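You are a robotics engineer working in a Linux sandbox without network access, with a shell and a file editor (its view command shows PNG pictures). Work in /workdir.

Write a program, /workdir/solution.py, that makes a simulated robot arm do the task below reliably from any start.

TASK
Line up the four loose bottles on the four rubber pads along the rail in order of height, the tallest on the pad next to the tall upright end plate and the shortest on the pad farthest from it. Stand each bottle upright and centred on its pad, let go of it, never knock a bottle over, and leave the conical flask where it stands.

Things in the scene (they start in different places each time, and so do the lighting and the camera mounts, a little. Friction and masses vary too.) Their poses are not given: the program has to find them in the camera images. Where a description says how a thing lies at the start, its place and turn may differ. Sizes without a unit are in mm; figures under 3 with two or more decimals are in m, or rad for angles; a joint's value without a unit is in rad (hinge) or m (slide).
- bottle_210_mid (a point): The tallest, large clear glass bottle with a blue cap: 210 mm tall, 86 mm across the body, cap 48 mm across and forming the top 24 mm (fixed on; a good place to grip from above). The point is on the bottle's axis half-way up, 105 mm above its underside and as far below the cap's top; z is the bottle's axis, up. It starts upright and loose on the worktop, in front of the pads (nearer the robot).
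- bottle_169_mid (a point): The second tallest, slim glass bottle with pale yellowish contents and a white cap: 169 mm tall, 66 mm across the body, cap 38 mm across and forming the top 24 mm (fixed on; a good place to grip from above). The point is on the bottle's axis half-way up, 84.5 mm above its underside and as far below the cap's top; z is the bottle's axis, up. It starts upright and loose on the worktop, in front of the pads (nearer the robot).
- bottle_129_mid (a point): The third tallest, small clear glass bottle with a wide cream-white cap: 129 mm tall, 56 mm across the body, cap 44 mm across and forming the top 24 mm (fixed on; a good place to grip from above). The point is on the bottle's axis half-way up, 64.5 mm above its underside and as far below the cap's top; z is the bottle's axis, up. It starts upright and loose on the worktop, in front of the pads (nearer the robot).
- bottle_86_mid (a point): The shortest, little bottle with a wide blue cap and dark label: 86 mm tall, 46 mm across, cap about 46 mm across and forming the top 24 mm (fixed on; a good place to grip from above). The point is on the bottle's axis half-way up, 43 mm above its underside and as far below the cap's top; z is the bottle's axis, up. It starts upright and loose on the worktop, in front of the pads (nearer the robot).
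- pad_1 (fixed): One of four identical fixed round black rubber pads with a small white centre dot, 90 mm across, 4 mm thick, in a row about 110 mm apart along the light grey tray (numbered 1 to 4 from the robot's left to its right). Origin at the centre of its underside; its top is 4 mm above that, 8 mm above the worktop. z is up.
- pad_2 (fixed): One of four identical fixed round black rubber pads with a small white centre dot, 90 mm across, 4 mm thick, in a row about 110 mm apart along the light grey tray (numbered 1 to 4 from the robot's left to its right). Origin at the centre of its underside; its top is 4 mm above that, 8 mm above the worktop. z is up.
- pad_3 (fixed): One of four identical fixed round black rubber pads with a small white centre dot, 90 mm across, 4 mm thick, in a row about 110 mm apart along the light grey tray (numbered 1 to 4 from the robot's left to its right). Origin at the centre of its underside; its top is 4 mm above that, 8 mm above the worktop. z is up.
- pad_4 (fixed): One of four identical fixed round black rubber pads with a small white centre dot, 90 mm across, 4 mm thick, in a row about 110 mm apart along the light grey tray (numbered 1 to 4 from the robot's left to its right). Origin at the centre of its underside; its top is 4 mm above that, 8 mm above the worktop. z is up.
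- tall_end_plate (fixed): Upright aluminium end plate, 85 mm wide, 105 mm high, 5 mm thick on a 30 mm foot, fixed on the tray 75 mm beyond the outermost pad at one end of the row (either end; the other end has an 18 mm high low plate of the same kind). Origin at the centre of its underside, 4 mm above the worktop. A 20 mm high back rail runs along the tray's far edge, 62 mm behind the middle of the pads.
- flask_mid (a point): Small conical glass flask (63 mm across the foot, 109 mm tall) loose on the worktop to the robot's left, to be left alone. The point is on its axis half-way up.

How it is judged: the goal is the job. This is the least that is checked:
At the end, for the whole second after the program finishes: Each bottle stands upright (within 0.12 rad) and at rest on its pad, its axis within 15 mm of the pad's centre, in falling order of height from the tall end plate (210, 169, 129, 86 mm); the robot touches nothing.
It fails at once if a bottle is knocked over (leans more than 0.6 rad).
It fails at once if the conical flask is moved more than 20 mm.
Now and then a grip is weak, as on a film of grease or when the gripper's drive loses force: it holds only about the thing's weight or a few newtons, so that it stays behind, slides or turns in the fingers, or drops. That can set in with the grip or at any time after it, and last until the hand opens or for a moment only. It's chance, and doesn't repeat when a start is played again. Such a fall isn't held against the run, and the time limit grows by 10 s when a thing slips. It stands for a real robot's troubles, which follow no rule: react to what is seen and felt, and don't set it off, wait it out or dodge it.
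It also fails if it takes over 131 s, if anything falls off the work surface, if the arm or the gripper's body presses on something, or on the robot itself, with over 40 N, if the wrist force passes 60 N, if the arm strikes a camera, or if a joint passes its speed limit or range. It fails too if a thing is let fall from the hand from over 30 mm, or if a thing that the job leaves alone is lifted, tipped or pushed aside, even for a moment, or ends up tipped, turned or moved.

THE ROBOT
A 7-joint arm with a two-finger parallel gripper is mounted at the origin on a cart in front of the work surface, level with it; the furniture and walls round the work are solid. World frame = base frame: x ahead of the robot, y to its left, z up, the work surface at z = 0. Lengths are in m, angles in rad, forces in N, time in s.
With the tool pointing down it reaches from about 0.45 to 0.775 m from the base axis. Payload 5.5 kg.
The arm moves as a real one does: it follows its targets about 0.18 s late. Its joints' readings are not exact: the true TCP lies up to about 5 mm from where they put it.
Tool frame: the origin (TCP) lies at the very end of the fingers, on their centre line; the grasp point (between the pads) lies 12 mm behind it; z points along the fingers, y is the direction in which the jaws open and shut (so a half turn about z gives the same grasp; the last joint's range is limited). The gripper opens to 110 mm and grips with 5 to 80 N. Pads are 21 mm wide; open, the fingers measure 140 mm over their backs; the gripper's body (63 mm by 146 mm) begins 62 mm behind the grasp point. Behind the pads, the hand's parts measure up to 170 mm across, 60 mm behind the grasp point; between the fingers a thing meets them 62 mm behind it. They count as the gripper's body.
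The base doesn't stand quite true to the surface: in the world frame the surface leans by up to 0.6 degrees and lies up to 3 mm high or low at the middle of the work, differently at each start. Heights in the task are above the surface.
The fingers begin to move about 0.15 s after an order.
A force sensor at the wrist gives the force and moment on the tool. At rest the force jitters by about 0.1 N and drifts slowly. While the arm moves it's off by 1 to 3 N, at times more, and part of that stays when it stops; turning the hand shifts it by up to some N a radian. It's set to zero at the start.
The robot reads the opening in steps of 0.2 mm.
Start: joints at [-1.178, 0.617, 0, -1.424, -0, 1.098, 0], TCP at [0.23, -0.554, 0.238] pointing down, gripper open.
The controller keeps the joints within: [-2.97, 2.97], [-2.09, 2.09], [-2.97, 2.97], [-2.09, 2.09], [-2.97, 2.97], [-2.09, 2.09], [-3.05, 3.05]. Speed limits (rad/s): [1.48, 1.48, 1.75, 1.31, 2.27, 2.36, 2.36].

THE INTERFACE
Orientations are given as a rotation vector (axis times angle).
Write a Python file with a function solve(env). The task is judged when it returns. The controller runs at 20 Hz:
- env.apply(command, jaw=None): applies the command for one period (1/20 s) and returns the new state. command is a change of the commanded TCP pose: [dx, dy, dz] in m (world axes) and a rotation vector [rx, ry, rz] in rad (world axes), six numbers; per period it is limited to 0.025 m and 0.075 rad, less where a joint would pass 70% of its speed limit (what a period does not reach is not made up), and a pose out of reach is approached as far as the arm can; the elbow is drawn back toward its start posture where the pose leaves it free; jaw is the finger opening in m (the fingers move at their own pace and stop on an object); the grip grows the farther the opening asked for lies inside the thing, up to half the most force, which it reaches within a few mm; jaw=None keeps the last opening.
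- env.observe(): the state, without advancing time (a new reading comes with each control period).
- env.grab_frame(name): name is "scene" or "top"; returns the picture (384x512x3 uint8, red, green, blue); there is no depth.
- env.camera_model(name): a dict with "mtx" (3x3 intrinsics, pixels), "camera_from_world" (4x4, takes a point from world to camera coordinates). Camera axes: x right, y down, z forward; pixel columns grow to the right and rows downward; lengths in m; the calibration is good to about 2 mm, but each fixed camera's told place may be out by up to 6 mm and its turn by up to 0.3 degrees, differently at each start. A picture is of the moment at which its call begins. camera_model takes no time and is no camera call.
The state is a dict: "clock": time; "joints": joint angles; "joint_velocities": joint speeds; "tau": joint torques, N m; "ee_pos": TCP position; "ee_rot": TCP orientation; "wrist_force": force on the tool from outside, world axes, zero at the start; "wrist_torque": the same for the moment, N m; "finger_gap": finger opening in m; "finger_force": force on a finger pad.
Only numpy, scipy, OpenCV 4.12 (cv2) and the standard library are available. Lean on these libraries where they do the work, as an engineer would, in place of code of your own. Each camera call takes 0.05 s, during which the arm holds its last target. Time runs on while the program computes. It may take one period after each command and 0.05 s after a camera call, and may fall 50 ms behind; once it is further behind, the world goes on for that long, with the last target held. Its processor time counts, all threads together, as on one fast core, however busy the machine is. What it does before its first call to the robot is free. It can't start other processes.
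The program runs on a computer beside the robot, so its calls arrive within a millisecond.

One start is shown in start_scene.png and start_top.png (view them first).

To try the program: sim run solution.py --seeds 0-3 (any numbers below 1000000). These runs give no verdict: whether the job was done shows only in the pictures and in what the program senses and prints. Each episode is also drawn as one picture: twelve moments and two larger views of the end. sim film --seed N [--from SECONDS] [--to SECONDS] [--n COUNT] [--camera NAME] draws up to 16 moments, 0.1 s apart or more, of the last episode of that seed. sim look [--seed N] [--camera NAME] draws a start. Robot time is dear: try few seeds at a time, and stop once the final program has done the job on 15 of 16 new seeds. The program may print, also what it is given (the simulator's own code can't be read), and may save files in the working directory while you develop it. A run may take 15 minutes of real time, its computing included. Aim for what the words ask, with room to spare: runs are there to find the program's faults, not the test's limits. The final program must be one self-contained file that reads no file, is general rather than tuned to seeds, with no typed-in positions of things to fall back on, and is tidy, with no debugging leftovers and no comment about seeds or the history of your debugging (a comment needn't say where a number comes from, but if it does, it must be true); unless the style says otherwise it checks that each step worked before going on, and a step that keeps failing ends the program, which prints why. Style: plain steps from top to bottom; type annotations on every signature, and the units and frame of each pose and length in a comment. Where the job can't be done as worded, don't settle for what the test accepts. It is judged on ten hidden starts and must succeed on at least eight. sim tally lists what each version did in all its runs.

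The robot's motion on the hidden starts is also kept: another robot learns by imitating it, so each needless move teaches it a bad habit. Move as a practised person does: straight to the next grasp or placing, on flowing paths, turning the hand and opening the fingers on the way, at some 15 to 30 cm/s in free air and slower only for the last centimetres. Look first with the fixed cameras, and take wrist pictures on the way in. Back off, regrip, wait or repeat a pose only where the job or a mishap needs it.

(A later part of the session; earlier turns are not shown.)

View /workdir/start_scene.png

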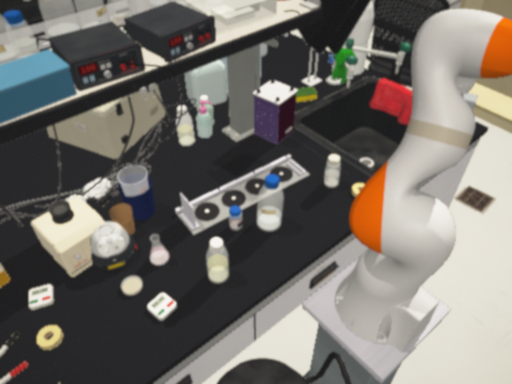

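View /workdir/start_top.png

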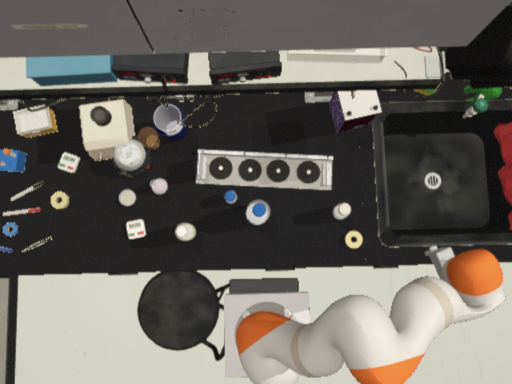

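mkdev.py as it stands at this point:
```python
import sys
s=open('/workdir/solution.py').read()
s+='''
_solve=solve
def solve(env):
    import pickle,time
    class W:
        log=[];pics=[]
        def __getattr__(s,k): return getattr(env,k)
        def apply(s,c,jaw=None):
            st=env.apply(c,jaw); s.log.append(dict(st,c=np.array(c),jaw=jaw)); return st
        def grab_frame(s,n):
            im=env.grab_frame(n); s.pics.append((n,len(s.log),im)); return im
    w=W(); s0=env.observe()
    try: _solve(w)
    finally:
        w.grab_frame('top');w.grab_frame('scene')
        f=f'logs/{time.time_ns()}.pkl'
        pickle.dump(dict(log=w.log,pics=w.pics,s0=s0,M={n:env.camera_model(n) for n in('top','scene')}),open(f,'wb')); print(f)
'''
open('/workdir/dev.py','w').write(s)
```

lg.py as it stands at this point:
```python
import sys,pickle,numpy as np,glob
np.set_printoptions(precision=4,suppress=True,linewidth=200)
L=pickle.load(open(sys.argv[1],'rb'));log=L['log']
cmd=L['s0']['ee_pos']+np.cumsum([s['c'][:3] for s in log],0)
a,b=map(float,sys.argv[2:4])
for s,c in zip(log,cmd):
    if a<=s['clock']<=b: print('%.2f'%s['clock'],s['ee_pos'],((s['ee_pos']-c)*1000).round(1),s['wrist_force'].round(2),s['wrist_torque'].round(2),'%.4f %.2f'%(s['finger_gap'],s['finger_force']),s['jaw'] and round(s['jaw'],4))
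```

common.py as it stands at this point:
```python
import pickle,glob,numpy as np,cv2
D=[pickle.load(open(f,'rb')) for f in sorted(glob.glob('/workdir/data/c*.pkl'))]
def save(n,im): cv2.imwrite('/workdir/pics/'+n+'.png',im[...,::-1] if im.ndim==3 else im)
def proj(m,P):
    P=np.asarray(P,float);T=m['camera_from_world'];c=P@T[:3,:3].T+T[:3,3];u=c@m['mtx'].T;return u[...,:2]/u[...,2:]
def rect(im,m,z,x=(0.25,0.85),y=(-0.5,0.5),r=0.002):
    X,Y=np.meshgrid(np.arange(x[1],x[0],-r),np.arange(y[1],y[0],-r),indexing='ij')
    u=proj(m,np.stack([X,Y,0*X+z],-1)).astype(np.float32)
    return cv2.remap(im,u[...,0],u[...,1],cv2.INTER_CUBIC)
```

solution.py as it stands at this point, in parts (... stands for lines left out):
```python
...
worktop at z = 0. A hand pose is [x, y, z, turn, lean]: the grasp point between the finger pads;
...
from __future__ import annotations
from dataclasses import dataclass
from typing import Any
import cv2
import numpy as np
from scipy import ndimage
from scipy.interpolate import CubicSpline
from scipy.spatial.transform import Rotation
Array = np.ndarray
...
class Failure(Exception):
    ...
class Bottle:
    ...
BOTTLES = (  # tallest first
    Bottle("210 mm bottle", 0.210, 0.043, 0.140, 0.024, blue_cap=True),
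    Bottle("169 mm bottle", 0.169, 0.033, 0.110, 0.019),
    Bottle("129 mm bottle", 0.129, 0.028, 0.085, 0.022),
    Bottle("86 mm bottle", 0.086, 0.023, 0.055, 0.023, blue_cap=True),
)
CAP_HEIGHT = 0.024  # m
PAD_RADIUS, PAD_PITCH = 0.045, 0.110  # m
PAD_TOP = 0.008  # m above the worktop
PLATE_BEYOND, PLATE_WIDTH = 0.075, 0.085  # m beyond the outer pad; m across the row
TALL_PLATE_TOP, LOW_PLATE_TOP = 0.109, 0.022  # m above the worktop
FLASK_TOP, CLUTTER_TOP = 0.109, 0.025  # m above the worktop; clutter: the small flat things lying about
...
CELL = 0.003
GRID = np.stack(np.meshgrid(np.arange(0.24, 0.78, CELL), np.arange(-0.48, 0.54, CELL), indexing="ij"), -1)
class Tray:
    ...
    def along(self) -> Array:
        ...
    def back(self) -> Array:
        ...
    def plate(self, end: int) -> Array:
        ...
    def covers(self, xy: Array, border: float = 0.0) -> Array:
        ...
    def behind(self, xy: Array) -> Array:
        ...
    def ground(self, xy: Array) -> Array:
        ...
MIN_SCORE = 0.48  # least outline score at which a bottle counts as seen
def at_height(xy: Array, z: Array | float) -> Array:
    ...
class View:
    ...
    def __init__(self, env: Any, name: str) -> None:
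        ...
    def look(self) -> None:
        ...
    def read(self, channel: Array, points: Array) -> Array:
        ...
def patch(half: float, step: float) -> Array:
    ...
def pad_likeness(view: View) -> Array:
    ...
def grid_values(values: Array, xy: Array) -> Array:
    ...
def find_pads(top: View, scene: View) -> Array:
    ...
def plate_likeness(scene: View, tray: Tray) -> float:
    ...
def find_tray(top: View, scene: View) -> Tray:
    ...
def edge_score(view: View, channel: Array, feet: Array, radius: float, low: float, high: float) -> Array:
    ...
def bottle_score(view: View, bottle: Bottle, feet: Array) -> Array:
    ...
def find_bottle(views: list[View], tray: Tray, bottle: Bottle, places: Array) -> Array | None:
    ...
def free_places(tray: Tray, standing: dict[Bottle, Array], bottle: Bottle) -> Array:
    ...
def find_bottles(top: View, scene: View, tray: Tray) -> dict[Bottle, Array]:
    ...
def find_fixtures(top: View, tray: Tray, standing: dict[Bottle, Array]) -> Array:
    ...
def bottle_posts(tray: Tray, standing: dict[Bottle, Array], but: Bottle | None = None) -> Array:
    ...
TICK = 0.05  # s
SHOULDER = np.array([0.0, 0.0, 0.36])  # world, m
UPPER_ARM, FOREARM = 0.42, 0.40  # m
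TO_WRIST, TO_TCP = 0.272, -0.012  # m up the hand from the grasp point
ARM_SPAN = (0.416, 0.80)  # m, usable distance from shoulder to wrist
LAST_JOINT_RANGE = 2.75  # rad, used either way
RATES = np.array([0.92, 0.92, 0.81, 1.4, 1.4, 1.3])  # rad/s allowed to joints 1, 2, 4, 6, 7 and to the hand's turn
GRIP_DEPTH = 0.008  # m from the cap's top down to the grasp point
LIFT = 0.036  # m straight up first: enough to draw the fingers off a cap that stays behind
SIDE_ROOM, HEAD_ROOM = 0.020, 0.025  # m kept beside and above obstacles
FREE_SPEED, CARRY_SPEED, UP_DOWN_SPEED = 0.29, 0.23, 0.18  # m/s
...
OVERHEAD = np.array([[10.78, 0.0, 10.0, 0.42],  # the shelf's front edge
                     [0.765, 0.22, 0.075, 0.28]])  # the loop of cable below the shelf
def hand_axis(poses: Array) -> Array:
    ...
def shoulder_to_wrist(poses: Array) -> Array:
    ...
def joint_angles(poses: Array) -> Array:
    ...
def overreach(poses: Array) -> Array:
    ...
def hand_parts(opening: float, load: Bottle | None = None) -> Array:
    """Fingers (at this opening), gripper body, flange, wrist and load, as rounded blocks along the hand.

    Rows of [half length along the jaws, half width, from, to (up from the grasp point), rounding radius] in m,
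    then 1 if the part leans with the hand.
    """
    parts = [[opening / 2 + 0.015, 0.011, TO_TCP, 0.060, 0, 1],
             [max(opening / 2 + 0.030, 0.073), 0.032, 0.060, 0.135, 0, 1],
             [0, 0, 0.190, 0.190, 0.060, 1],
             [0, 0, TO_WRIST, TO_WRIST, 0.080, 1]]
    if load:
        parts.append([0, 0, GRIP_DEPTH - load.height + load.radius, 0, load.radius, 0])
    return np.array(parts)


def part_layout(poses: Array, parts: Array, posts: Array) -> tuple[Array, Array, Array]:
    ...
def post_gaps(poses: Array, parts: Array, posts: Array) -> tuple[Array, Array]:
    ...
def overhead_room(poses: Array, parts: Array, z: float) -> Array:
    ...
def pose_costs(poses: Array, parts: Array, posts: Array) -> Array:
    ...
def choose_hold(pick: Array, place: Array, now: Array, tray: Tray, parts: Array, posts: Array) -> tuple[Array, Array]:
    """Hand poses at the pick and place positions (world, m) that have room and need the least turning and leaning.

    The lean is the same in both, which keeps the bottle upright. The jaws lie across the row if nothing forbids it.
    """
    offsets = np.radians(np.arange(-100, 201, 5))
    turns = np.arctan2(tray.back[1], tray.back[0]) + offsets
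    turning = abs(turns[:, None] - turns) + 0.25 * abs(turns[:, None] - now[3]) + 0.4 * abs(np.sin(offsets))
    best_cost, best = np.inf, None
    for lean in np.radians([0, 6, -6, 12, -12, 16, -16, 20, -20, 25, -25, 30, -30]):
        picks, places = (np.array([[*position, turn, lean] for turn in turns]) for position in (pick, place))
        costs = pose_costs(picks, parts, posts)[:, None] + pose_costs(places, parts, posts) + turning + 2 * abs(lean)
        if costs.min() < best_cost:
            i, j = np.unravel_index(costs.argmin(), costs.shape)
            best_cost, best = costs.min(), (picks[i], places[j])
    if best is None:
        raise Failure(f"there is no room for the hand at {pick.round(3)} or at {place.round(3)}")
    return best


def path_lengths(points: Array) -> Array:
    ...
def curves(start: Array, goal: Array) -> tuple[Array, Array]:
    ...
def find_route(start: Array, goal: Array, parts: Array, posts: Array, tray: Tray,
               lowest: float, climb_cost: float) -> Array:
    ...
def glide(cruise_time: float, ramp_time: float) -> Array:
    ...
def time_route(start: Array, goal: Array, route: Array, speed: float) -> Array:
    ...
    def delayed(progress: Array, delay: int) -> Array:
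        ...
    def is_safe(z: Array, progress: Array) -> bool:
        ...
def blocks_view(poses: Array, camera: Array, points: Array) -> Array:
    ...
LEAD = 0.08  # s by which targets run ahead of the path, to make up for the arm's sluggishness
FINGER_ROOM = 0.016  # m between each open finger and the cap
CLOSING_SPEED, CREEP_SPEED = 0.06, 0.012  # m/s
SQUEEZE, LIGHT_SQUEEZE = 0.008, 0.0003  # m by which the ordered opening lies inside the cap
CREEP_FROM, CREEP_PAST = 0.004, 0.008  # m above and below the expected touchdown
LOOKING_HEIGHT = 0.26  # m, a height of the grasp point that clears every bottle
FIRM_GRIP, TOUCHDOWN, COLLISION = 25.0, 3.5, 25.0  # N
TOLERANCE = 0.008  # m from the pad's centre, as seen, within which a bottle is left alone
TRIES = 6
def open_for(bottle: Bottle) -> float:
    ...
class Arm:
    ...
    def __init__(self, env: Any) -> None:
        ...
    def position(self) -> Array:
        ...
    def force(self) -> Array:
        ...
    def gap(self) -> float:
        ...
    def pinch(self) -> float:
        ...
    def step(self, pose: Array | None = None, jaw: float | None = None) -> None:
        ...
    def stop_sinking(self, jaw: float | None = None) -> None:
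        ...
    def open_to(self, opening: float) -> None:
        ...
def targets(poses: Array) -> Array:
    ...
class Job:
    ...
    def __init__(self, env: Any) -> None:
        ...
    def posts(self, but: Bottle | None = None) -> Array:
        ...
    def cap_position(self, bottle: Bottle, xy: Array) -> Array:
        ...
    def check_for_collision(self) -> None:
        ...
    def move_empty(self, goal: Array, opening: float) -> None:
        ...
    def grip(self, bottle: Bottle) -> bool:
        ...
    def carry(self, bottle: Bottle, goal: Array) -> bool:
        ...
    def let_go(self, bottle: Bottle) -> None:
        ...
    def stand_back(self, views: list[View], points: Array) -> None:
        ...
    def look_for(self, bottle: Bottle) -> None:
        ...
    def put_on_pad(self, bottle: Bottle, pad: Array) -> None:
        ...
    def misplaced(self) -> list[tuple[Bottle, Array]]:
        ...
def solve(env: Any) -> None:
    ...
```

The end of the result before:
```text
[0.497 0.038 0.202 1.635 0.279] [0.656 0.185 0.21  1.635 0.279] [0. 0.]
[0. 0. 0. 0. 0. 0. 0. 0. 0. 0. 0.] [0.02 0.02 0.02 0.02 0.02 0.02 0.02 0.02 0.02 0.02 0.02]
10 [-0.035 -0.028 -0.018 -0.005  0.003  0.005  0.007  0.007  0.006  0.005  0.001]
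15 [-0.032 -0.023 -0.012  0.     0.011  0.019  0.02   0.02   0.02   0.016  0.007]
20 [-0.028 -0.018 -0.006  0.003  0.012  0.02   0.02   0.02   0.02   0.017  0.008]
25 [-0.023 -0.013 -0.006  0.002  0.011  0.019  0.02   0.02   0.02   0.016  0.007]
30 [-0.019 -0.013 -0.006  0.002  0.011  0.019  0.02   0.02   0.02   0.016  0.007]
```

```bash
cd /workdir; sed -i 's/load.height + load.radius, 0, load.radius, 0\]/load.height + load.radius, GRIP_DEPTH - load.radius, load.radius, 0]/' solution.py; OMP_NUM_THREADS=1 python3 mock.py
```

View /workdir/pics/m.png

```text
0 cpu 0.27 0.12 [93>93 L16 up254/40 3.4/2.1s] [173>173 L0 up262/40 3.2/2.4s] [173>173 L0 up218/40 2.2/2.6s] [173>173 L0 up178/51 2.7/2.5s]
1 cpu 0.29 0.10 [0>0 L0 up251/40 3.5/2.1s] [0>0 L0 up259/40 2.1/2.6s] [0>0 L0 up218/40 1.9/1.9s] [0>0 L0 up178/40 2.4/2.4s]
2 cpu 0.24 0.13 [4>4 L0 up251/40 3.2/2.4s] [4>4 L0 up259/115 2.0/2.3s] [4>4 L0 up218/40 2.4/2.1s] [4>4 L0 up178/40 2.0/2.4s]
3 cpu 0.23 0.16 [5>5 L0 up251/40 3.9/3.2s] [5>5 L0 up259/40 1.9/2.2s] [5>5 L0 up218/40 1.9/1.7s] [5>5 L0 up178/40 2.0/2.4s]
4 cpu 0.26 0.16 [3>3 L0 up251/40 3.4/2.6s] [3>3 L0 up259/40 2.7/2.5s] [3>3 L-6 up219/40 2.0/2.3s] [43>43 L20 up195/40 3.1/3.8s]
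5 cpu 0.24 0.13 [83>83 L16 up254/40 3.5/2.0s] [-1>-1 L0 up262/40 2.9/2.1s] [-1>-1 L0 up218/40 2.1/1.9s] [-1>-1 L0 up178/40 2.3/2.2s]
6 cpu 0.36 0.14 [-18>-18 L0 up251/40 2.9/2.2s] [-18>-18 L0 up259/40 3.1/2.9s] [-18>-18 L0 up218/40 2.5/3.0s] [-18>-18 L0 up178/40 2.4/2.8s]
7 cpu 0.22 0.13 [-22>-22 L-6 up252/40 3.2/2.0s] [-2>-2 L0 up260/40 2.5/2.0s] [-2>-2 L0 up218/51 2.8/2.5s] [-2>-2 L0 up178/40 2.6/3.2s]
8 cpu 0.27 0.13 [1>1 L0 up251/40 3.0/2.0s] [1>1 L0 up259/40 2.1/2.7s] [1>1 L0 up218/40 2.6/2.4s] [1>1 L-12 up178/40 2.5/3.0s]
9 cpu 0.25 0.11 [14>14 L0 up251/40 3.0/2.3s] [14>14 L0 up259/40 2.5/2.2s] [14>14 L0 up218/40 2.1/2.5s] [14>14 L0 up178/40 2.5/2.5s]
10 cpu 0.20 0.21 [3>3 L0 up251/51 4.3/4.5s] [3>3 L0 up259/40 3.0/2.8s] [-36>-36 L0 up259/73 2.4/2.5s] [3>3 L0 up178/40 2.2/2.1s]
11 cpu 0.26 0.11 [1>1 L0 up251/40 2.5/2.1s] [1>1 L0 up259/40 2.1/1.8s] [1>1 L0 up218/40 2.5/2.2s] [1>1 L-12 up179/40 2.1/1.9s]
12 cpu 0.21 0.15 [13>13 L0 up251/40 3.0/2.0s] [13>13 L0 up259/51 3.2/3.1s] [13>13 L0 up218/40 1.9/1.6s] [13>13 L0 up178/40 2.9/3.5s]
13 cpu 0.28 0.11 [-5>-5 L-6 up252/40 3.4/2.0s] [-5>-5 L0 up260/40 2.5/2.2s] [-5>-5 L0 up218/40 2.2/2.5s] [-5>-5 L0 up178/40 2.1/1.9s]
14 cpu 0.25 0.13 [-43>-43 L-6 up252/40 3.2/2.0s] [6>6 L0 up260/40 2.5/3.2s] [6>6 L0 up218/40 2.1/2.5s] [6>6 L0 up178/40 2.5/2.5s]
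15 cpu 0.25 0.11 [52>52 L12 up253/40 3.3/2.2s] [-12>-12 L-6 up261/40 2.6/2.1s] [7>7 L0 up219/42 2.4/2.8s] [7>7 L0 up178/40 2.6/2.5s]
```

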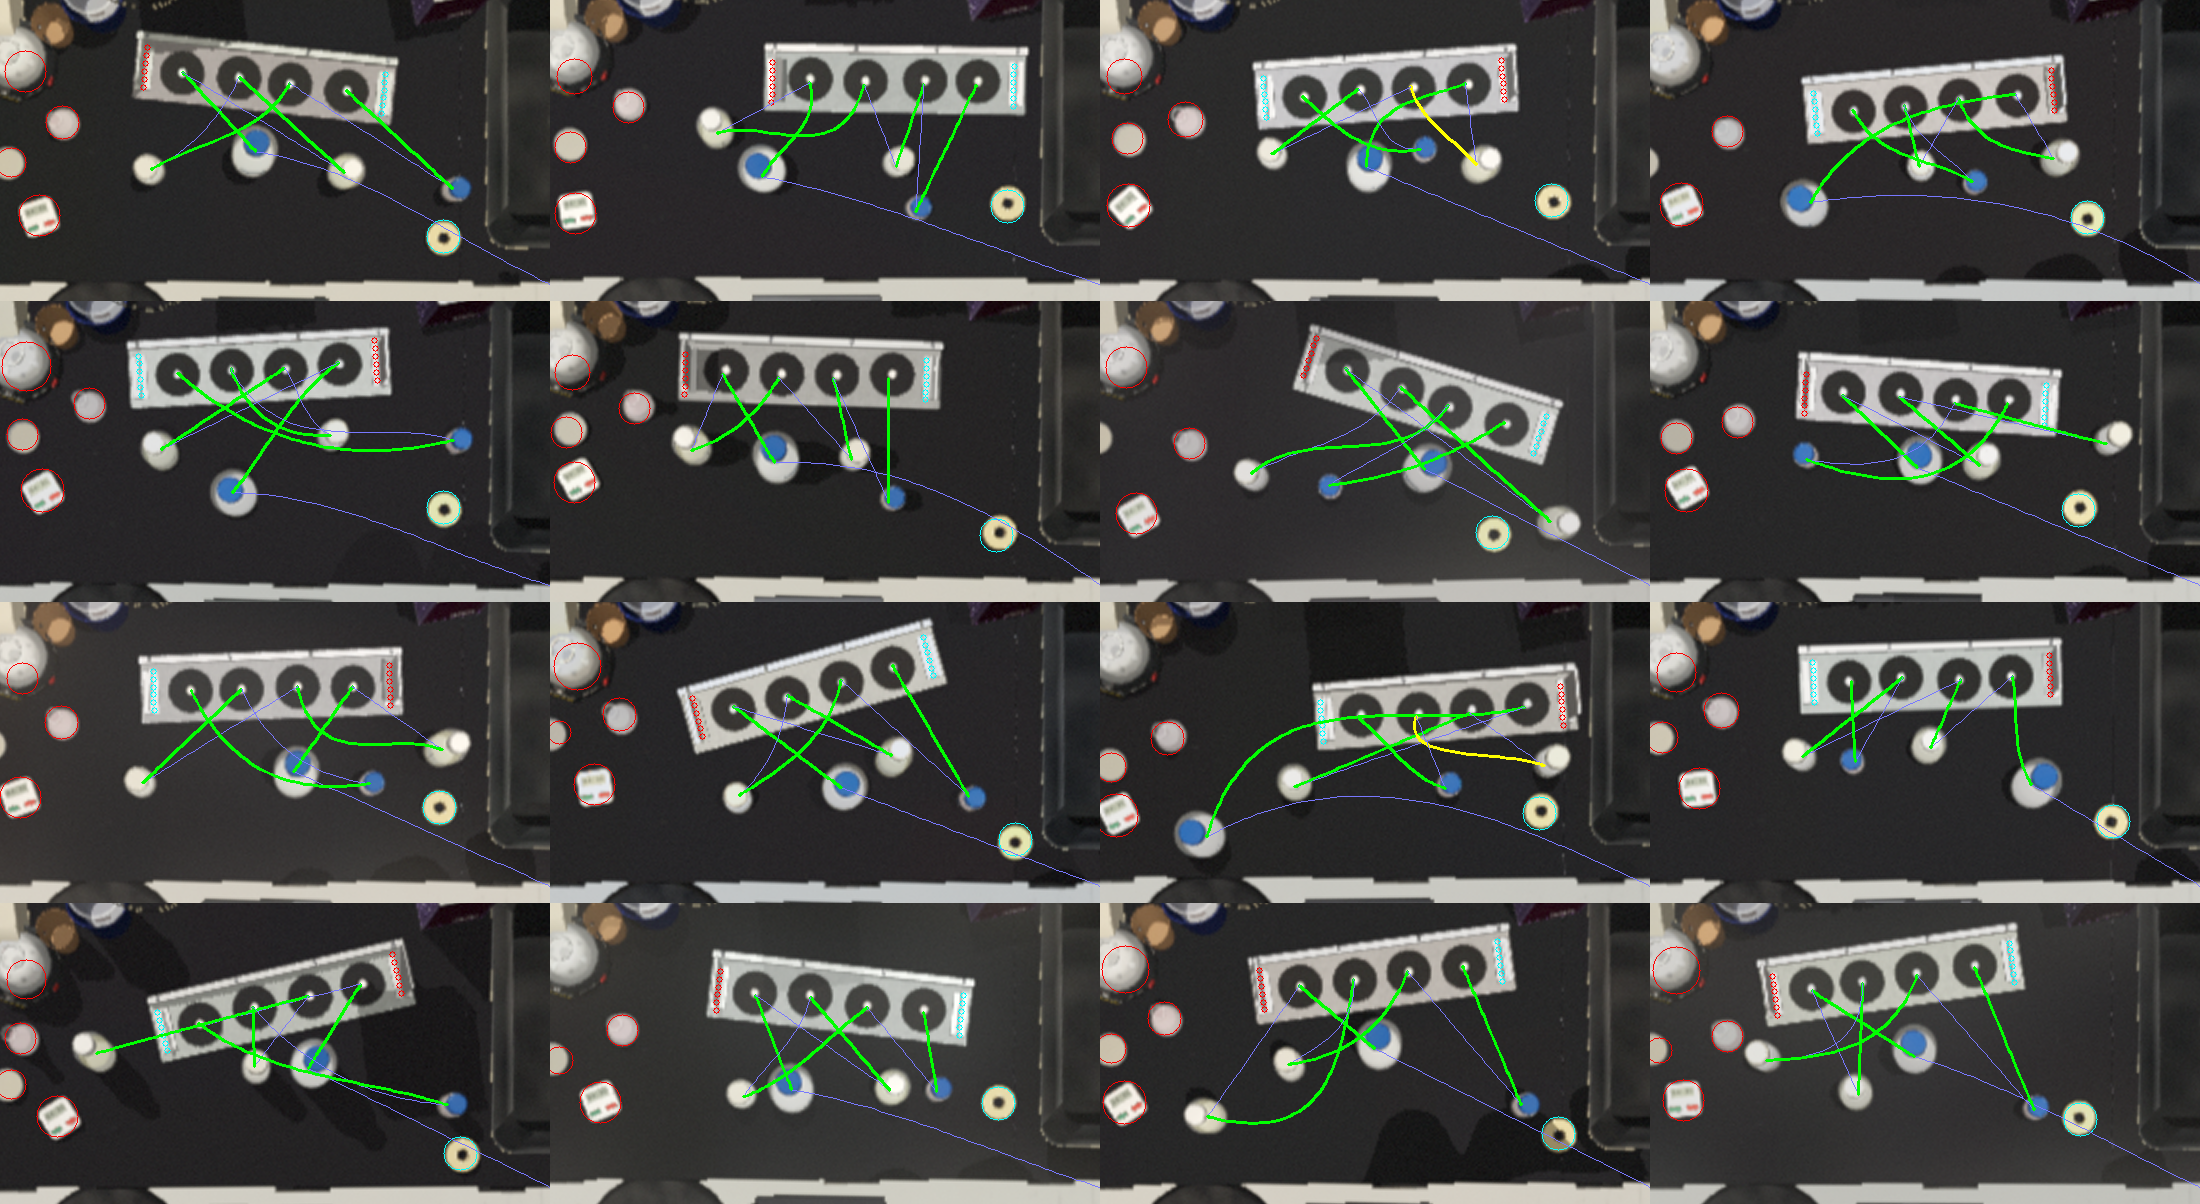

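```bash
cd /workdir; python3 - <<'E'
s=open('solution.py').read()
s=s.replace("np.arange(-100, 201, 5)","np.arange(-100, 151, 5)").replace("0.4 * abs(np.sin(offsets))","0.4 * abs(offsets)")
s=s.replace("""30, -30]):
""","""30, -30]):
        if 2 * abs(lean) + turning.min() >= best_cost:
            break
""")
open('solution.py','w').write(s)
E
python3 mkdev.py; sim run dev.py --seeds 0-2
```

```text
seed 0: ran (27.78 s, 0.08 s of it while the program computed)
  peaks (forces smoothed over 0.04 s; joint_speed as a share of its limit): {'wrist_N': 25.32, 'joint_speed': 0.61}
  printed:
    DBG 210 mm bottle [ 0.446  0.126  0.202 -0.015  0.   ] 0.051646 0.046438 0.254 [ 2.1 -0. ] 4.43
    DBG down [-0.1  0.  -1.6] [ 0.637  0.03   0.21  -0.015  0.   ] 24.0 6.93
    DBG 169 mm bottle [ 0.536  0.215  0.161 -0.015  0.   ] 0.041664 0.037974999999999995 -0.046 [ 0.6 -0. ] 10.03
    DBG down [ 0.  -0.  -2.1] [ 0.63  -0.079  0.169 -0.015  0.   ] 22.1 13.13
    DBG 129 mm bottle [ 0.467 -0.143  0.121 -0.015  0.   ] 0.044702 0.042098 0.049 [ 1.6 -0. ] 16.08
    DBG down [ 0.1 -0.  -1.3] [ 0.632 -0.198  0.129 -0.015  0.   ] 23.9 18.38
    DBG 86 mm bottle [ 0.379 -0.182  0.078 -0.015  0.   ] 0.043616999999999996 0.041447 0.026 [ 2.5 -0. ] 21.78
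    DBG down [-0.   0.  -2.1] [ 0.632 -0.303  0.086 -0.015  0.   ] 27.5 24.63
    the 210 mm bottle stands 3.2 mm from the centre of its pad
    the 169 mm bottle stands 5.8 mm from the centre of its pad
    the 129 mm bottle stands 1.5 mm from the centre of its pad
    the 86 mm bottle stands 0.7 mm from the centre of its pad
    done: all four bottles stand on their pads
    logs/1799215422719232198.pkl
seed 1: ran (29.57 s, 0.12 s of it while the program computed)
  peaks (forces smoothed over 0.04 s; joint_speed as a share of its limit): {'wrist_N': 25.61, 'joint_speed': 0.52}
  printed:
    DBG 210 mm bottle [ 0.496  0.039  0.202 -0.896 -0.279] 0.057505 0.046221 0.387 [ 2.8 -3.5] 4.27
    DBG down [ 0.1 -0.  -2.6] [ 0.659  0.181  0.21  -0.896 -0.279] 23.2 6.87
    DBG 169 mm bottle [ 0.458 -0.142  0.161 -0.11  -0.   ] 0.041664 0.037107 -0.221 [ 1.  -3.3] 10.52
    DBG down [-0.   0.  -2.7] [ 0.647  0.068  0.169 -0.11   0.   ] 25.9 13.42
    DBG 129 mm bottle [ 0.463  0.244  0.121 -0.11   0.   ] 0.044702 0.042315 -0.085 [ 0.1 -3.2] 16.67
    DBG down [-0.   0.  -2.1] [ 0.633 -0.033  0.129 -0.11   0.   ] 25.7 19.72
    DBG 86 mm bottle [ 0.424 -0.358  0.078 -0.11   0.   ] 0.043616999999999996 0.039928 0.06 [ 1.5 -3.4] 23.52
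    DBG down [ 0.1 -0.  -2.6] [ 0.621 -0.146  0.086 -0.11   0.   ] 30.6 26.42
    the 210 mm bottle stands 4.6 mm from the centre of its pad
    the 169 mm bottle stands 2.7 mm from the centre of its pad
    the 129 mm bottle stands 4.6 mm from the centre of its pad
    the 86 mm bottle stands 2.1 mm from the centre of its pad
    done: all four bottles stand on their pads
    logs/1799215427326802328.pkl
seed 2: ran (33.57 s, 0.12 s of it while the program computed)
  peaks (forces smoothed over 0.04 s; joint_speed as a share of its limit): {'wrist_N': 21.78, 'joint_speed': 0.6}
  printed:
    DBG 210 mm bottle [0.477 0.101 0.202 1.46  0.279] 0.060543 0.046221 -1.173 [-0.6 -5.7] 4.47
    DBG down [ 0.1 -0.1 -0.2] [0.653 0.199 0.21  1.46  0.279] 24.1 6.77
    DBG 169 mm bottle [ 0.501  0.261  0.161 -0.024 -0.   ] 0.038626 0.037323999999999996 -0.116 [-1.2 -5.7] 10.62
    DBG down [ 0.  -0.  -1.5] [ 0.645  0.087  0.169 -0.024  0.   ] 23.2 13.17
    DBG 129 mm bottle [ 0.482 -0.06   0.121 -0.024  0.   ] 0.044702 0.042098 -0.102 [-2.2 -5.7] 16.27
    DBG down [-0.1 -0.  -0.3] [ 0.642 -0.023  0.129 -0.024  0.   ] 24.8 18.42
    DBG 86 mm bottle [ 0.395 -0.133  0.078 -0.024  0.   ] 0.043616999999999996 0.038626 0.062 [-2.2 -5.7] 21.87
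    the 86 mm bottle is not gripped firmly 21.87
    DBG 86 mm bottle [ 0.395 -0.133  0.078 -0.024  0.   ] 0.040579 0.038626 0.047 [-2.2 -5.7] 23.87
    the 86 mm bottle is not gripped firmly 23.87
    DBG 86 mm bottle [ 0.395 -0.133  0.078 -0.024  0.   ] 0.040579 0.038626 0.013 [-2.2 -5.7] 25.87
    the 86 mm bottle is not gripped firmly 25.87
    DBG 86 mm bottle [ 0.395 -0.133  0.078 -0.024  0.   ] 0.040579 0.038626 0.016 [-2.2 -5.7] 27.87
    the 86 mm bottle is not gripped firmly 27.87
    DBG 86 mm bottle [ 0.395 -0.133  0.078 -0.024  0.   ] 0.03906 0.038626 0.0 [-2.2 -5.7] 29.87
    the 86 mm bottle is not gripped firmly 29.87
    DBG 86 mm bottle [ 0.395 -0.133  0.078 -0.024  0.   ] 0.03906 0.038626 0.0 [-2.2 -5.7] 31.87
    the 86 mm bottle is not gripped firmly 31.87
    stopped: the 86 mm bottle is not on its pad after 6 tries
    logs/1799215427295710715.pkl
seed 0 drawn, picture: /workdir/pics/film_23_0.png
seed 1 drawn, picture: /workdir/pics/film_23_1.png
seed 2 drawn, picture: /workdir/pics/film_23_2.png
3 run
```

View /workdir/pics/film_23_1.png

```bash
cd /workdir; python3 lg.py logs/1799215427295710715.pkl 21.4 22.1; echo;python3 lg.py logs/1799215427326802328.pkl 23.1 24.2; echo; python3 lg.py logs/1799215427326802328.pkl 25.3 26.7; echo;python3 lg.py logs/1799215422719232198.pkl 9.7 10.5; echo;python3 lg.py logs/1799215422719232198.pkl 12.2 13.5
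python3 -c "
from common import *
L=pickle.load(open('logs/1799215427326802328.pkl','rb'))
a=[cv2.resize(im[100:230,170:330] if n=='top' else im[130:260,160:320],None,fx=6,fy=6,interpolation=cv2.INTER_CUBIC) for n,k,im in L['pics'][-2:]]
save('m',np.hstack(a));print([s['joints'].round(2) for s in L['log'][::60]])"
```

View /workdir/pics/m.png

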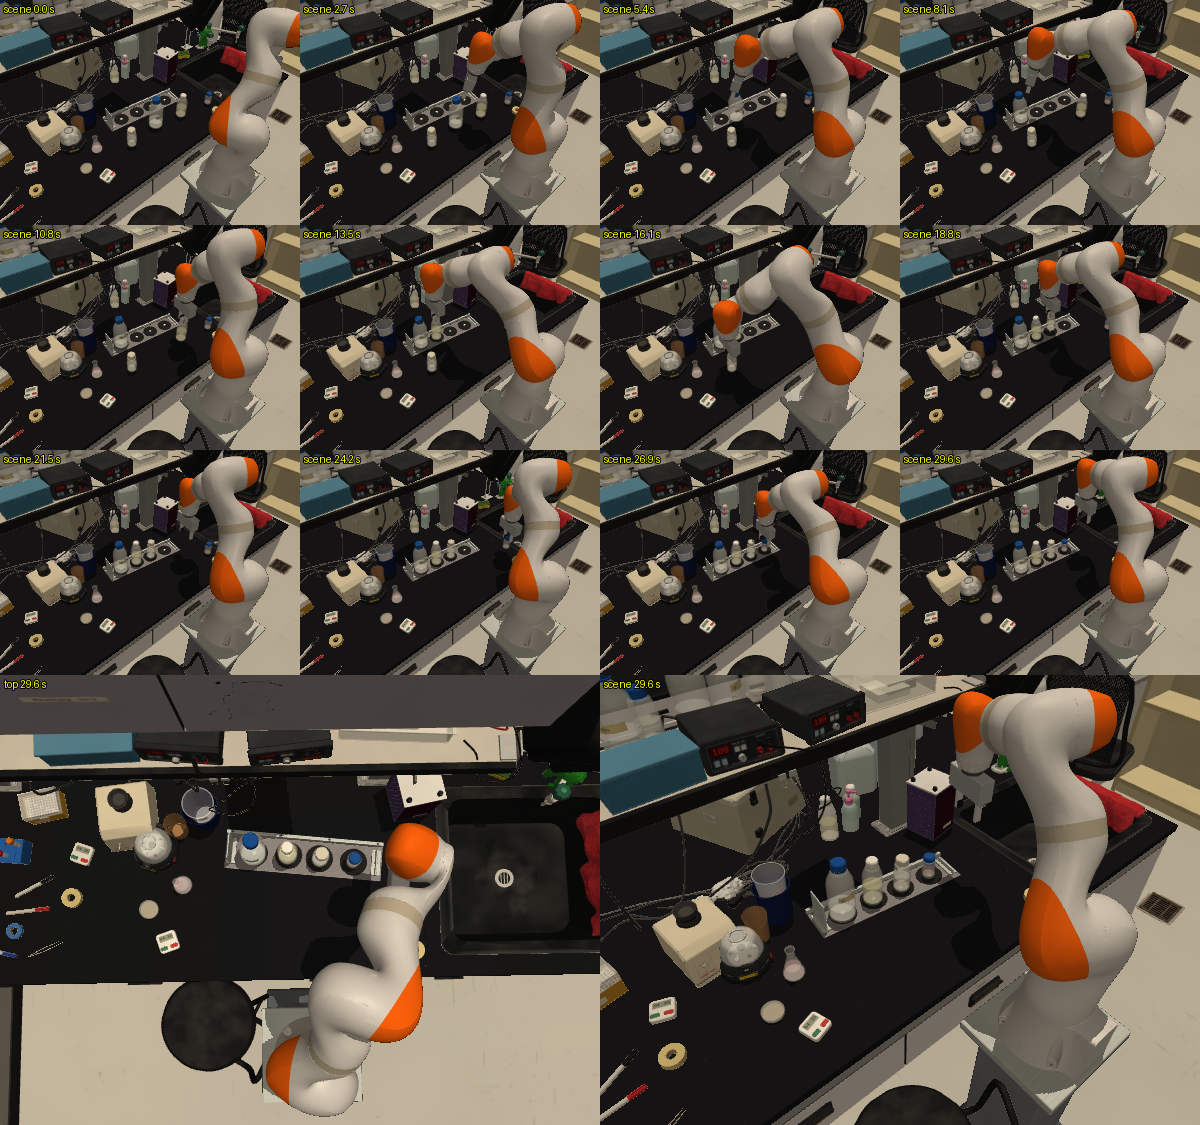

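```text
21.42 [ 0.3948 -0.1332  0.066 ] [-0. -0.  0.] [0.08 0.05 0.09] [-0.01  0.    0.  ] 0.0586 0.00 0.048
21.47 [ 0.3948 -0.1332  0.066 ] [-0. -0.  0.] [-0.12 -0.04  0.05] [-0.01  0.   -0.  ] 0.0556 0.00 0.045
21.52 [ 0.3948 -0.1332  0.066 ] [-0. -0.  0.] [-0.13 -0.13  0.05] [-0.    0.01  0.  ] 0.0525 0.00 0.042
21.57 [ 0.3948 -0.1332  0.066 ] [-0. -0.  0.] [-0.02 -0.04  0.06] [-0.  0. -0.] 0.0497 0.00 0.039
21.62 [ 0.3948 -0.1332  0.066 ] [-0. -0. -0.] [-0.03  0.06  0.12] [-0.01  0.   -0.  ] 0.0467 0.00 0.038
21.67 [ 0.3948 -0.1332  0.066 ] [-0. -0.  0.] [-0.13 -0.    0.22] [-0.01 -0.02 -0.  ] 0.0436 0.07 0.038
21.72 [ 0.3948 -0.1332  0.066 ] [ 0. -0.  0.] [ 0.14 -0.18  0.39] [-0.02 -0.04 -0.  ] 0.0406 0.11 0.038
21.77 [ 0.3948 -0.1332  0.066 ] [ 0. -0.  0.] [-0.12 -0.11  0.08] [-0.01  0.03  0.  ] 0.0391 10.23 0.038
21.82 [ 0.3948 -0.1331  0.066 ] [-0.  0. -0.] [-0.09 -0.    0.06] [-0.02  0.03 -0.  ] 0.0386 22.12 0.038
21.87 [ 0.3948 -0.1332  0.066 ] [-0. -0. -0.] [-0.13 -0.09  0.12] [-0.02  0.03 -0.  ] 0.0386 24.07 0.038
21.92 [ 0.3948 -0.1331  0.066 ] [-0. -0.  0.] [-0.03 -0.15  0.11] [-0.02  0.02 -0.01] 0.0386 24.34 0.078
21.97 [ 0.3948 -0.1331  0.066 ] [-0.  0. -0.] [-0.29 -0.13  0.13] [-0.02  0.03 -0.01] 0.0386 24.38 0.078
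22.02 [ 0.3948 -0.1332  0.066 ] [-0. -0. -0.] [-0.16 -0.23  0.04] [-0.02  0.04 -0.  ] 0.0386 24.38 0.078
22.07 [ 0.3948 -0.1332  0.066 ] [-0. -0. -0.] [ 0.03 -0.16  0.14] [-0.01  0.01  0.  ] 0.0477 0.00 0.078

23.12 [ 0.4235 -0.3577  0.066 ] [-0.  0.  0.] [-0.17 -0.04  0.2 ] [-0.01  0.01  0.01] 0.0616 0.00 0.051
23.17 [ 0.4236 -0.3577  0.066 ] [-0. -0.  0.] [-0.22 -0.06  0.28] [-0.01  0.    0.  ] 0.0586 0.00 0.048
23.22 [ 0.4236 -0.3577  0.066 ] [-0. -0.  0.] [-0.18 -0.08  0.17] [-0.  0.  0.] 0.0556 0.00 0.045
23.27 [ 0.4235 -0.3577  0.066 ] [-0. -0.  0.] [-0.25  0.02  0.26] [0.   0.01 0.01] 0.0525 0.00 0.042
23.32 [ 0.4236 -0.3577  0.066 ] [-0. -0.  0.] [-0.3  -0.07  0.08] [0. 0. 0.] 0.0497 0.00 0.039
23.37 [ 0.4235 -0.3577  0.066 ] [-0. -0.  0.] [-0.23 -0.09  0.28] [-0.01  0.01  0.  ] 0.0467 0.00 0.038
23.42 [ 0.4236 -0.3577  0.066 ] [0. 0. 0.] [ 0.02 -0.04  0.38] [-0.01 -0.05  0.  ] 0.0436 0.14 0.038
23.47 [ 0.4236 -0.3577  0.066 ] [ 0. -0.  0.] [-0.33  0.01 -0.61] [0.   0.01 0.01] 0.0408 14.38 0.038
23.52 [ 0.4235 -0.3577  0.066 ] [-0.  0. -0.] [-0.18  0.01 -0.8 ] [0.   0.01 0.  ] 0.0399 35.11 0.038
23.57 [ 0.4235 -0.3577  0.066 ] [-0.   0.  -1.4] [-0.36  0.02 -0.99] [-0.  0.  0.] 0.0397 35.10 None
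23.62 [ 0.4235 -0.3577  0.0662] [-0.1  0.  -3.7] [-0.22 -0.11 -1.19] [-0.  0.  0.] 0.0397 35.09 None
23.67 [ 0.4235 -0.3577  0.0668] [-0.1  0.  -7.4] [-0.48 -0.18 -1.55] [0. 0. 0.] 0.0397 35.09 None
23.72 [ 0.4235 -0.3576  0.0683] [ -0.1   0.1 -12. ] [-0.57 -0.36 -2.27] [-0.    0.01  0.01] 0.0397 35.09 None
23.77 [ 0.4234 -0.3576  0.0711] [ -0.2   0.  -16.8] [-0.15 -0.19 -2.39] [0.   0.01 0.  ] 0.0397 35.09 None
23.82 [ 0.4235 -0.3576  0.0751] [ -0.5  -0.3 -20.9] [-0.29 -0.76 -2.33] [-0.01  0.01  0.01] 0.0397 35.09 None
23.87 [ 0.4236 -0.3576  0.0806] [ -1.2  -1.1 -23.1] [-0.74  0.02 -2.23] [-0.01  0.02  0.01] 0.0397 35.09 None
23.92 [ 0.4238 -0.3574  0.087 ] [ -2.5  -2.6 -22.7] [-0.91 -0.88 -1.39] [-0.03  0.03  0.01] 0.0397 35.09 None
23.97 [ 0.4243 -0.357   0.0937] [ -4.4  -4.8 -20.2] [-0.41  0.13 -0.3 ] [-0.03  0.04  0.01] 0.0397 35.10 None
24.02 [ 0.4254 -0.356   0.1001] [ -6.8  -7.5 -16.1] [-0.97 -0.28 -0.46] [-0.05  0.06  0.01] 0.0397 35.11 None
24.07 [ 0.427  -0.3544  0.1056] [ -9.8 -10.8 -11.6] [-1.4  -0.75  0.13] [-0.07  0.07  0.01] 0.0397 35.11 None
24.12 [ 0.4294 -0.3518  0.1098] [-13.  -14.3  -7.5] [-1.31 -1.01  0.33] [-0.07  0.07  0.  ] 0.0397 35.11 None
24.17 [ 0.4327 -0.3483  0.1128] [-16.1 -17.7  -4.3] [-1.57 -1.01  0.45] [-0.07  0.07  0.01] 0.0397 35.11 None

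25.32 [ 0.5998 -0.1692  0.1164] [-16.6 -18.4   5.4] [ 0.51  0.55 -0.01] [ 0.06 -0.04  0.01] 0.0399 27.13 0.0394
25.37 [ 0.6053 -0.1632  0.1153] [-13.4 -14.9   9.1] [0.47 0.79 0.12] [ 0.05 -0.05  0.  ] 0.0401 26.20 0.0394
25.42 [ 0.6099 -0.1582  0.1133] [-10.2 -11.3  13. ] [0.28 1.11 0.6 ] [ 0.06 -0.06  0.01] 0.0401 25.99 0.0394
25.47 [ 0.6136 -0.1542  0.1101] [-7.2 -8.1 16.2] [0.3  0.54 0.35] [ 0.06 -0.05  0.01] 0.0401 25.95 0.0394
25.52 [ 0.6163 -0.1513  0.1059] [-4.8 -5.4 17.8] [ 0.3  0.8 -0.7] [ 0.05 -0.04  0.  ] 0.0401 25.93 0.0394
25.57 [ 0.6181 -0.1492  0.101 ] [-2.9 -3.3 17.6] [ 0.35  0.7  -0.43] [ 0.05 -0.03  0.01] 0.0401 25.93 0.0394
25.62 [ 0.6193 -0.1478  0.0957] [-1.6 -1.9 15.6] [ 0.27  0.48 -1.27] [ 0.03 -0.03  0.  ] 0.0401 25.92 0.0394
25.67 [ 0.62   -0.147   0.0907] [-0.9 -1.  12.3] [ 0.29  0.13 -1.66] [ 0.02 -0.01 -0.  ] 0.0401 25.91 0.0394
25.72 [ 0.6203 -0.1465  0.0865] [-0.6 -0.6  8.7] [-0.06 -0.35 -2.15] [0.01 0.   0.  ] 0.0401 25.91 0.0394
25.77 [ 0.6205 -0.1463  0.0833] [-0.4 -0.3  6.4] [-0.46  0.25 -2.03] [0.01 0.01 0.01] 0.0401 25.91 0.0394
25.82 [ 0.6206 -0.1462  0.0809] [-0.3 -0.2  4.5] [-0.57  0.15 -1.55] [0.   0.01 0.  ] 0.0401 25.92 0.0394
25.87 [ 0.6207 -0.1461  0.0793] [-0.2 -0.1  3.4] [-0.33  0.16 -1.41] [-0.    0.01  0.01] 0.0401 25.92 0.0394
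25.92 [ 0.6208 -0.146   0.078 ] [-0.1 -0.1  2.8] [-0.26 -0.04 -1.16] [-0.    0.01  0.  ] 0.0401 25.92 0.0394
25.97 [ 0.6208 -0.146   0.0771] [-0.1 -0.   2.4] [-0.19 -0.02 -0.86] [-0.    0.01 -0.  ] 0.0401 25.92 0.0394
26.02 [ 0.6209 -0.146   0.0763] [-0.1 -0.   2.2] [-0.34 -0.19 -0.92] [-0.    0.01  0.01] 0.0401 25.92 0.0394
26.07 [ 0.6209 -0.146   0.0756] [-0.1 -0.   2.1] [-0.09 -0.29 -0.82] [-0.01  0.01  0.  ] 0.0401 25.92 0.0394
26.12 [ 0.6209 -0.146   0.0749] [-0.  -0.   2.1] [-0.35 -0.32 -1.02] [-0.01  0.01  0.01] 0.0401 25.92 0.0394
26.17 [ 0.6209 -0.146   0.0743] [-0.  -0.   2.1] [-0.45 -0.04 -0.97] [0.   0.01 0.  ] 0.0401 25.92 0.0394
26.22 [ 0.6209 -0.146   0.0737] [-0.1 -0.   2. ] [-0.23 -0.03 -0.96] [-0.01  0.01  0.  ] 0.0401 25.92 0.0394
26.27 [ 0.6209 -0.146   0.073 ] [-0.  0.  2.] [-0.17 -0.23 -0.92] [-0.    0.01  0.01] 0.0401 25.92 0.0394
26.32 [ 0.6209 -0.146   0.0724] [-0. -0.  2.] [-0.07 -0.09 -0.91] [-0.01  0.01  0.  ] 0.0401 25.92 0.0394
26.37 [ 0.6209 -0.146   0.0718] [-0.  0.  2.] [-0.36 -0.04 -0.93] [-0.    0.01  0.01] 0.0401 25.92 0.0394
26.42 [ 0.621  -0.146   0.0714] [ 0.1 -0.   2.2] [-2.8   1.08 15.64] [ 0.25  0.59 -0.  ] 0.0401 30.56 0.0394
26.47 [ 0.6212 -0.146   0.0712] [ 0.2  0.  -0.2] [-5.43  2.51 27.44] [ 0.5   1.26 -0.01] 0.0401 33.72 0.078
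26.52 [ 0.6213 -0.146   0.0712] [ 0.3  0.  -0.2] [-5.33  2.26 24.5 ] [ 0.47  1.26 -0.01] 0.0401 32.83 0.078
26.57 [ 0.6212 -0.1459  0.0714] [ 0.2  0.  -0.1] [-4.3   1.6  16.67] [ 0.35  0.99 -0.01] 0.0401 30.75 0.078
26.62 [ 0.6211 -0.146   0.0712] [ 0.1  0.  -0.2] [-0.46 -0.11 -0.24] [-0.01  0.03  0.01] 0.0493 0.00 0.078
26.67 [ 0.621  -0.146   0.0712] [ 0.   0.  -0.2] [-0.4  -0.21  0.16] [-0.01  0.02  0.  ] 0.0653 0.00 0.078

9.73 [0.5356 0.2155 0.149 ] [-0.  0.  0.] [ 0.49 -0.13 -0.03] [-0.03 -0.01  0.01] 0.0536 0.00 0.043
9.78 [0.5356 0.2155 0.149 ] [0. 0. 0.] [ 0.51 -0.26 -0.02] [-0.03 -0.01  0.  ] 0.0506 0.00 0.04
9.83 [0.5356 0.2155 0.149 ] [-0.  0.  0.] [ 0.47 -0.29  0.14] [-0.03 -0.01 -0.01] 0.0475 0.00 0.037
9.88 [0.5356 0.2154 0.149 ] [-0. -0. -0.] [ 0.55 -0.29 -0.04] [-0.02 -0.01  0.  ] 0.0447 0.00 0.034
9.93 [0.5356 0.2155 0.149 ] [-0.  0. -0.] [0.14 0.03 0.14] [ 0.02  0.04 -0.  ] 0.0417 0.13 0.031
9.98 [0.5356 0.2155 0.149 ] [-0.  0.  0.] [-0.53  0.19 -0.16] [ 0.05  0.27 -0.  ] 0.0386 8.37 0.03
10.03 [0.5355 0.2155 0.149 ] [-0.   0.  -0.1] [ 0.76 -0.13 -1.31] [-0.02 -0.09  0.  ] 0.0380 38.97 0.03
10.08 [0.5355 0.2155 0.149 ] [-0.   0.  -1.6] [ 0.71 -0.07 -1.7 ] [-0.01 -0.08  0.  ] 0.0380 38.96 None
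10.13 [0.5355 0.2154 0.1491] [-0.1 -0.  -4.5] [ 0.68 -0.16 -3.78] [-0.01 -0.02 -0.  ] 0.0380 38.95 None
10.18 [0.5354 0.2154 0.1499] [-0.1 -0.  -8.8] [ 0.53 -0.05 -4.15] [-0.03 -0.02 -0.  ] 0.0380 38.95 None
10.23 [0.5354 0.2154 0.1517] [ -0.2   0.  -13.9] [ 0.12  0.1  -4.48] [-0.01 -0.01 -0.  ] 0.0380 38.95 None
10.28 [0.5354 0.2154 0.1548] [ -0.4   0.5 -18.3] [ 0.32 -0.22 -4.73] [-0.01 -0.01 -0.  ] 0.0380 38.95 None
10.33 [0.5354 0.2153 0.1594] [ -0.7   1.5 -20.7] [ 0.65 -0.07 -4.68] [-0.01 -0.   -0.  ] 0.0380 38.95 None
10.38 [0.5356 0.215  0.165 ] [ -1.1   3.3 -20.2] [ 0.24  0.26 -3.82] [0.01 0.   0.  ] 0.0380 38.96 None
10.43 [0.5359 0.2144 0.171 ] [ -1.8   6.2 -17.1] [ 0.51  0.72 -2.71] [0.04 0.01 0.  ] 0.0380 38.96 None
10.48 [0.5363 0.2131 0.1766] [ -2.5   9.8 -12.7] [ 0.56  0.84 -1.81] [0.08 0.01 0.  ] 0.0380 38.96 None

12.23 [ 0.6236 -0.0764  0.1855] [-6.8  2.4 10.7] [ 1.56 -0.48 -1.81] [-0.05 -0.11  0.  ] 0.0382 20.89 0.0377
12.28 [ 0.6262 -0.0774  0.1828] [-4.1  1.5 12.7] [ 1.39 -0.33 -2.35] [-0.04 -0.09 -0.  ] 0.0382 20.83 0.0377
12.33 [ 0.6279 -0.078   0.1793] [-2.4  0.8 13.2] [ 1.28 -0.09 -2.05] [-0.02 -0.07 -0.  ] 0.0382 20.84 0.0377
12.38 [ 0.6289 -0.0783  0.1755] [-1.4  0.5 12.3] [ 0.73 -0.01 -3.04] [-0.02 -0.05  0.  ] 0.0382 20.84 0.0377
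12.43 [ 0.6294 -0.0786  0.1717] [-0.8  0.3 10.2] [ 0.62  0.04 -3.16] [-0.01 -0.04  0.  ] 0.0382 20.84 0.0377
12.48 [ 0.6297 -0.0786  0.1682] [-0.5  0.2  7.4] [ 0.62  0.18 -3.39] [-0.01 -0.04  0.  ] 0.0382 20.85 0.0377
12.53 [ 0.6299 -0.0787  0.1655] [-0.4  0.1  5.6] [ 0.52  0.49 -3.55] [-0.   -0.02 -0.  ] 0.0382 20.86 0.0377
12.58 [ 0.63   -0.0787  0.1635] [-0.3  0.1  4.1] [ 0.65  0.09 -3.51] [-0.   -0.02 -0.  ] 0.0382 20.85 0.0377
12.63 [ 0.63   -0.0787  0.1619] [-0.2  0.1  3.1] [ 0.3   0.06 -3.1 ] [-0.01 -0.01  0.01] 0.0382 20.86 0.0377
12.68 [ 0.6301 -0.0788  0.1608] [-0.2  0.   2.5] [ 0.44 -0.24 -3.3 ] [-0.01 -0.01 -0.  ] 0.0382 20.86 0.0377
12.73 [ 0.6301 -0.0788  0.1599] [-0.2  0.   2.3] [ 0.34 -0.17 -2.97] [-0.01 -0.02  0.  ] 0.0382 20.86 0.0377
12.78 [ 0.6301 -0.0788  0.1592] [-0.1  0.   2.1] [ 0.43  0.04 -2.83] [-0.   -0.02 -0.  ] 0.0382 20.86 0.0377
12.83 [ 0.6301 -0.0788  0.1585] [-0.1  0.   2. ] [ 0.49 -0.06 -2.75] [-0.   -0.02 -0.  ] 0.0382 20.86 0.0377
12.88 [ 0.6301 -0.0788  0.1578] [-0.1  0.   2. ] [ 0.46 -0.02 -2.79] [-0.01 -0.02  0.  ] 0.0382 20.86 0.0377
12.93 [ 0.6302 -0.0788  0.1572] [-0.1  0.   1.9] [ 0.46 -0.16 -2.86] [-0.01 -0.02 -0.  ] 0.0382 20.86 0.0377
12.98 [ 0.6302 -0.0788  0.1566] [-0.1  0.   1.9] [ 0.53 -0.29 -2.72] [-0.01 -0.02 -0.  ] 0.0382 20.86 0.0377
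13.03 [ 0.6302 -0.0788  0.156 ] [-0.1  0.   1.9] [ 0.59 -0.21 -2.73] [-0.01 -0.01  0.01] 0.0382 20.86 0.0377
13.08 [ 0.6301 -0.0788  0.1553] [-0.1  0.   1.9] [ 0.78 -0.07 -2.69] [-0.   -0.01 -0.  ] 0.0382 20.86 0.0377
13.13 [ 0.6303 -0.0789  0.1549] [ 0. -0.  2.] [ 0.17 -1.79 10.9 ] [-0.37  0.14  0.  ] 0.0382 22.09 0.0377
13.18 [ 0.6305 -0.079   0.1547] [ 0.3 -0.2 -0.2] [-0.87 -2.37 20.76] [-0.52  0.5  -0.01] 0.0382 23.27 0.07
13.23 [ 0.6306 -0.0791  0.1547] [ 0.4 -0.2 -0.2] [-1.13 -2.11 18.47] [-0.44  0.6  -0.01] 0.0382 23.18 0.07
13.28 [ 0.6305 -0.079   0.1548] [ 0.3 -0.2 -0.1] [-0.9  -1.88 11.99] [-0.36  0.47 -0.01] 0.0382 22.60 0.07
13.33 [ 0.6304 -0.0789  0.1547] [ 0.1 -0.1 -0.2] [ 0.18 -0.04 -0.19] [-0.01  0.01  0.  ] 0.0473 0.00 0.07
13.38 [ 0.6303 -0.0788  0.1547] [ 0.  -0.  -0.2] [ 0.39 -0.09 -0.01] [-0.01  0.    0.  ] 0.0612 0.00 0.07
13.43 [ 0.6303 -0.0788  0.1548] [-0.   0.  -1.5] [ 0.21 -0.04  0.17] [-0.02 -0.01  0.  ] 0.0671 0.00 0.076
13.48 [ 0.6302 -0.0788  0.155 ] [-0.   0.  -3.9] [ 0.17  0.03 -0.36] [-0.01  0.    0.01] 0.0690 0.00 0.076
[array([-1.18,  0.62,  0.  , -1.42,  0.  ,  1.1 ,  0.  ]), array([-0.13,  0.36,  0.13, -1.97,  0.23,  0.61,  2.28]), array([ 0.17,  0.7 ,  0.08, -1.41,  0.1 ,  0.79,  2.63]), array([-0.36,  0.42,  0.1 , -1.83, -0.05,  0.89,  1.44]), array([ 0.03,  0.74,  0.06, -1.36, -0.05,  1.05,  1.78]), array([ 0.39,  0.53,  0.05, -1.71, -0.03,  0.9 ,  2.14]), array([ 0.07,  0.66,  0.  , -1.62, -0.  ,  0.86,  1.75]), array([-0.28,  0.66, -0.01, -1.57,  0.01,  0.92,  1.39]), array([-0.64,  0.7 , -0.01, -1.65,  0.01,  0.79,  1.02]), array([-0.23,  0.85, -0.  , -1.36,  0.  ,  0.94,  1.45])]
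```

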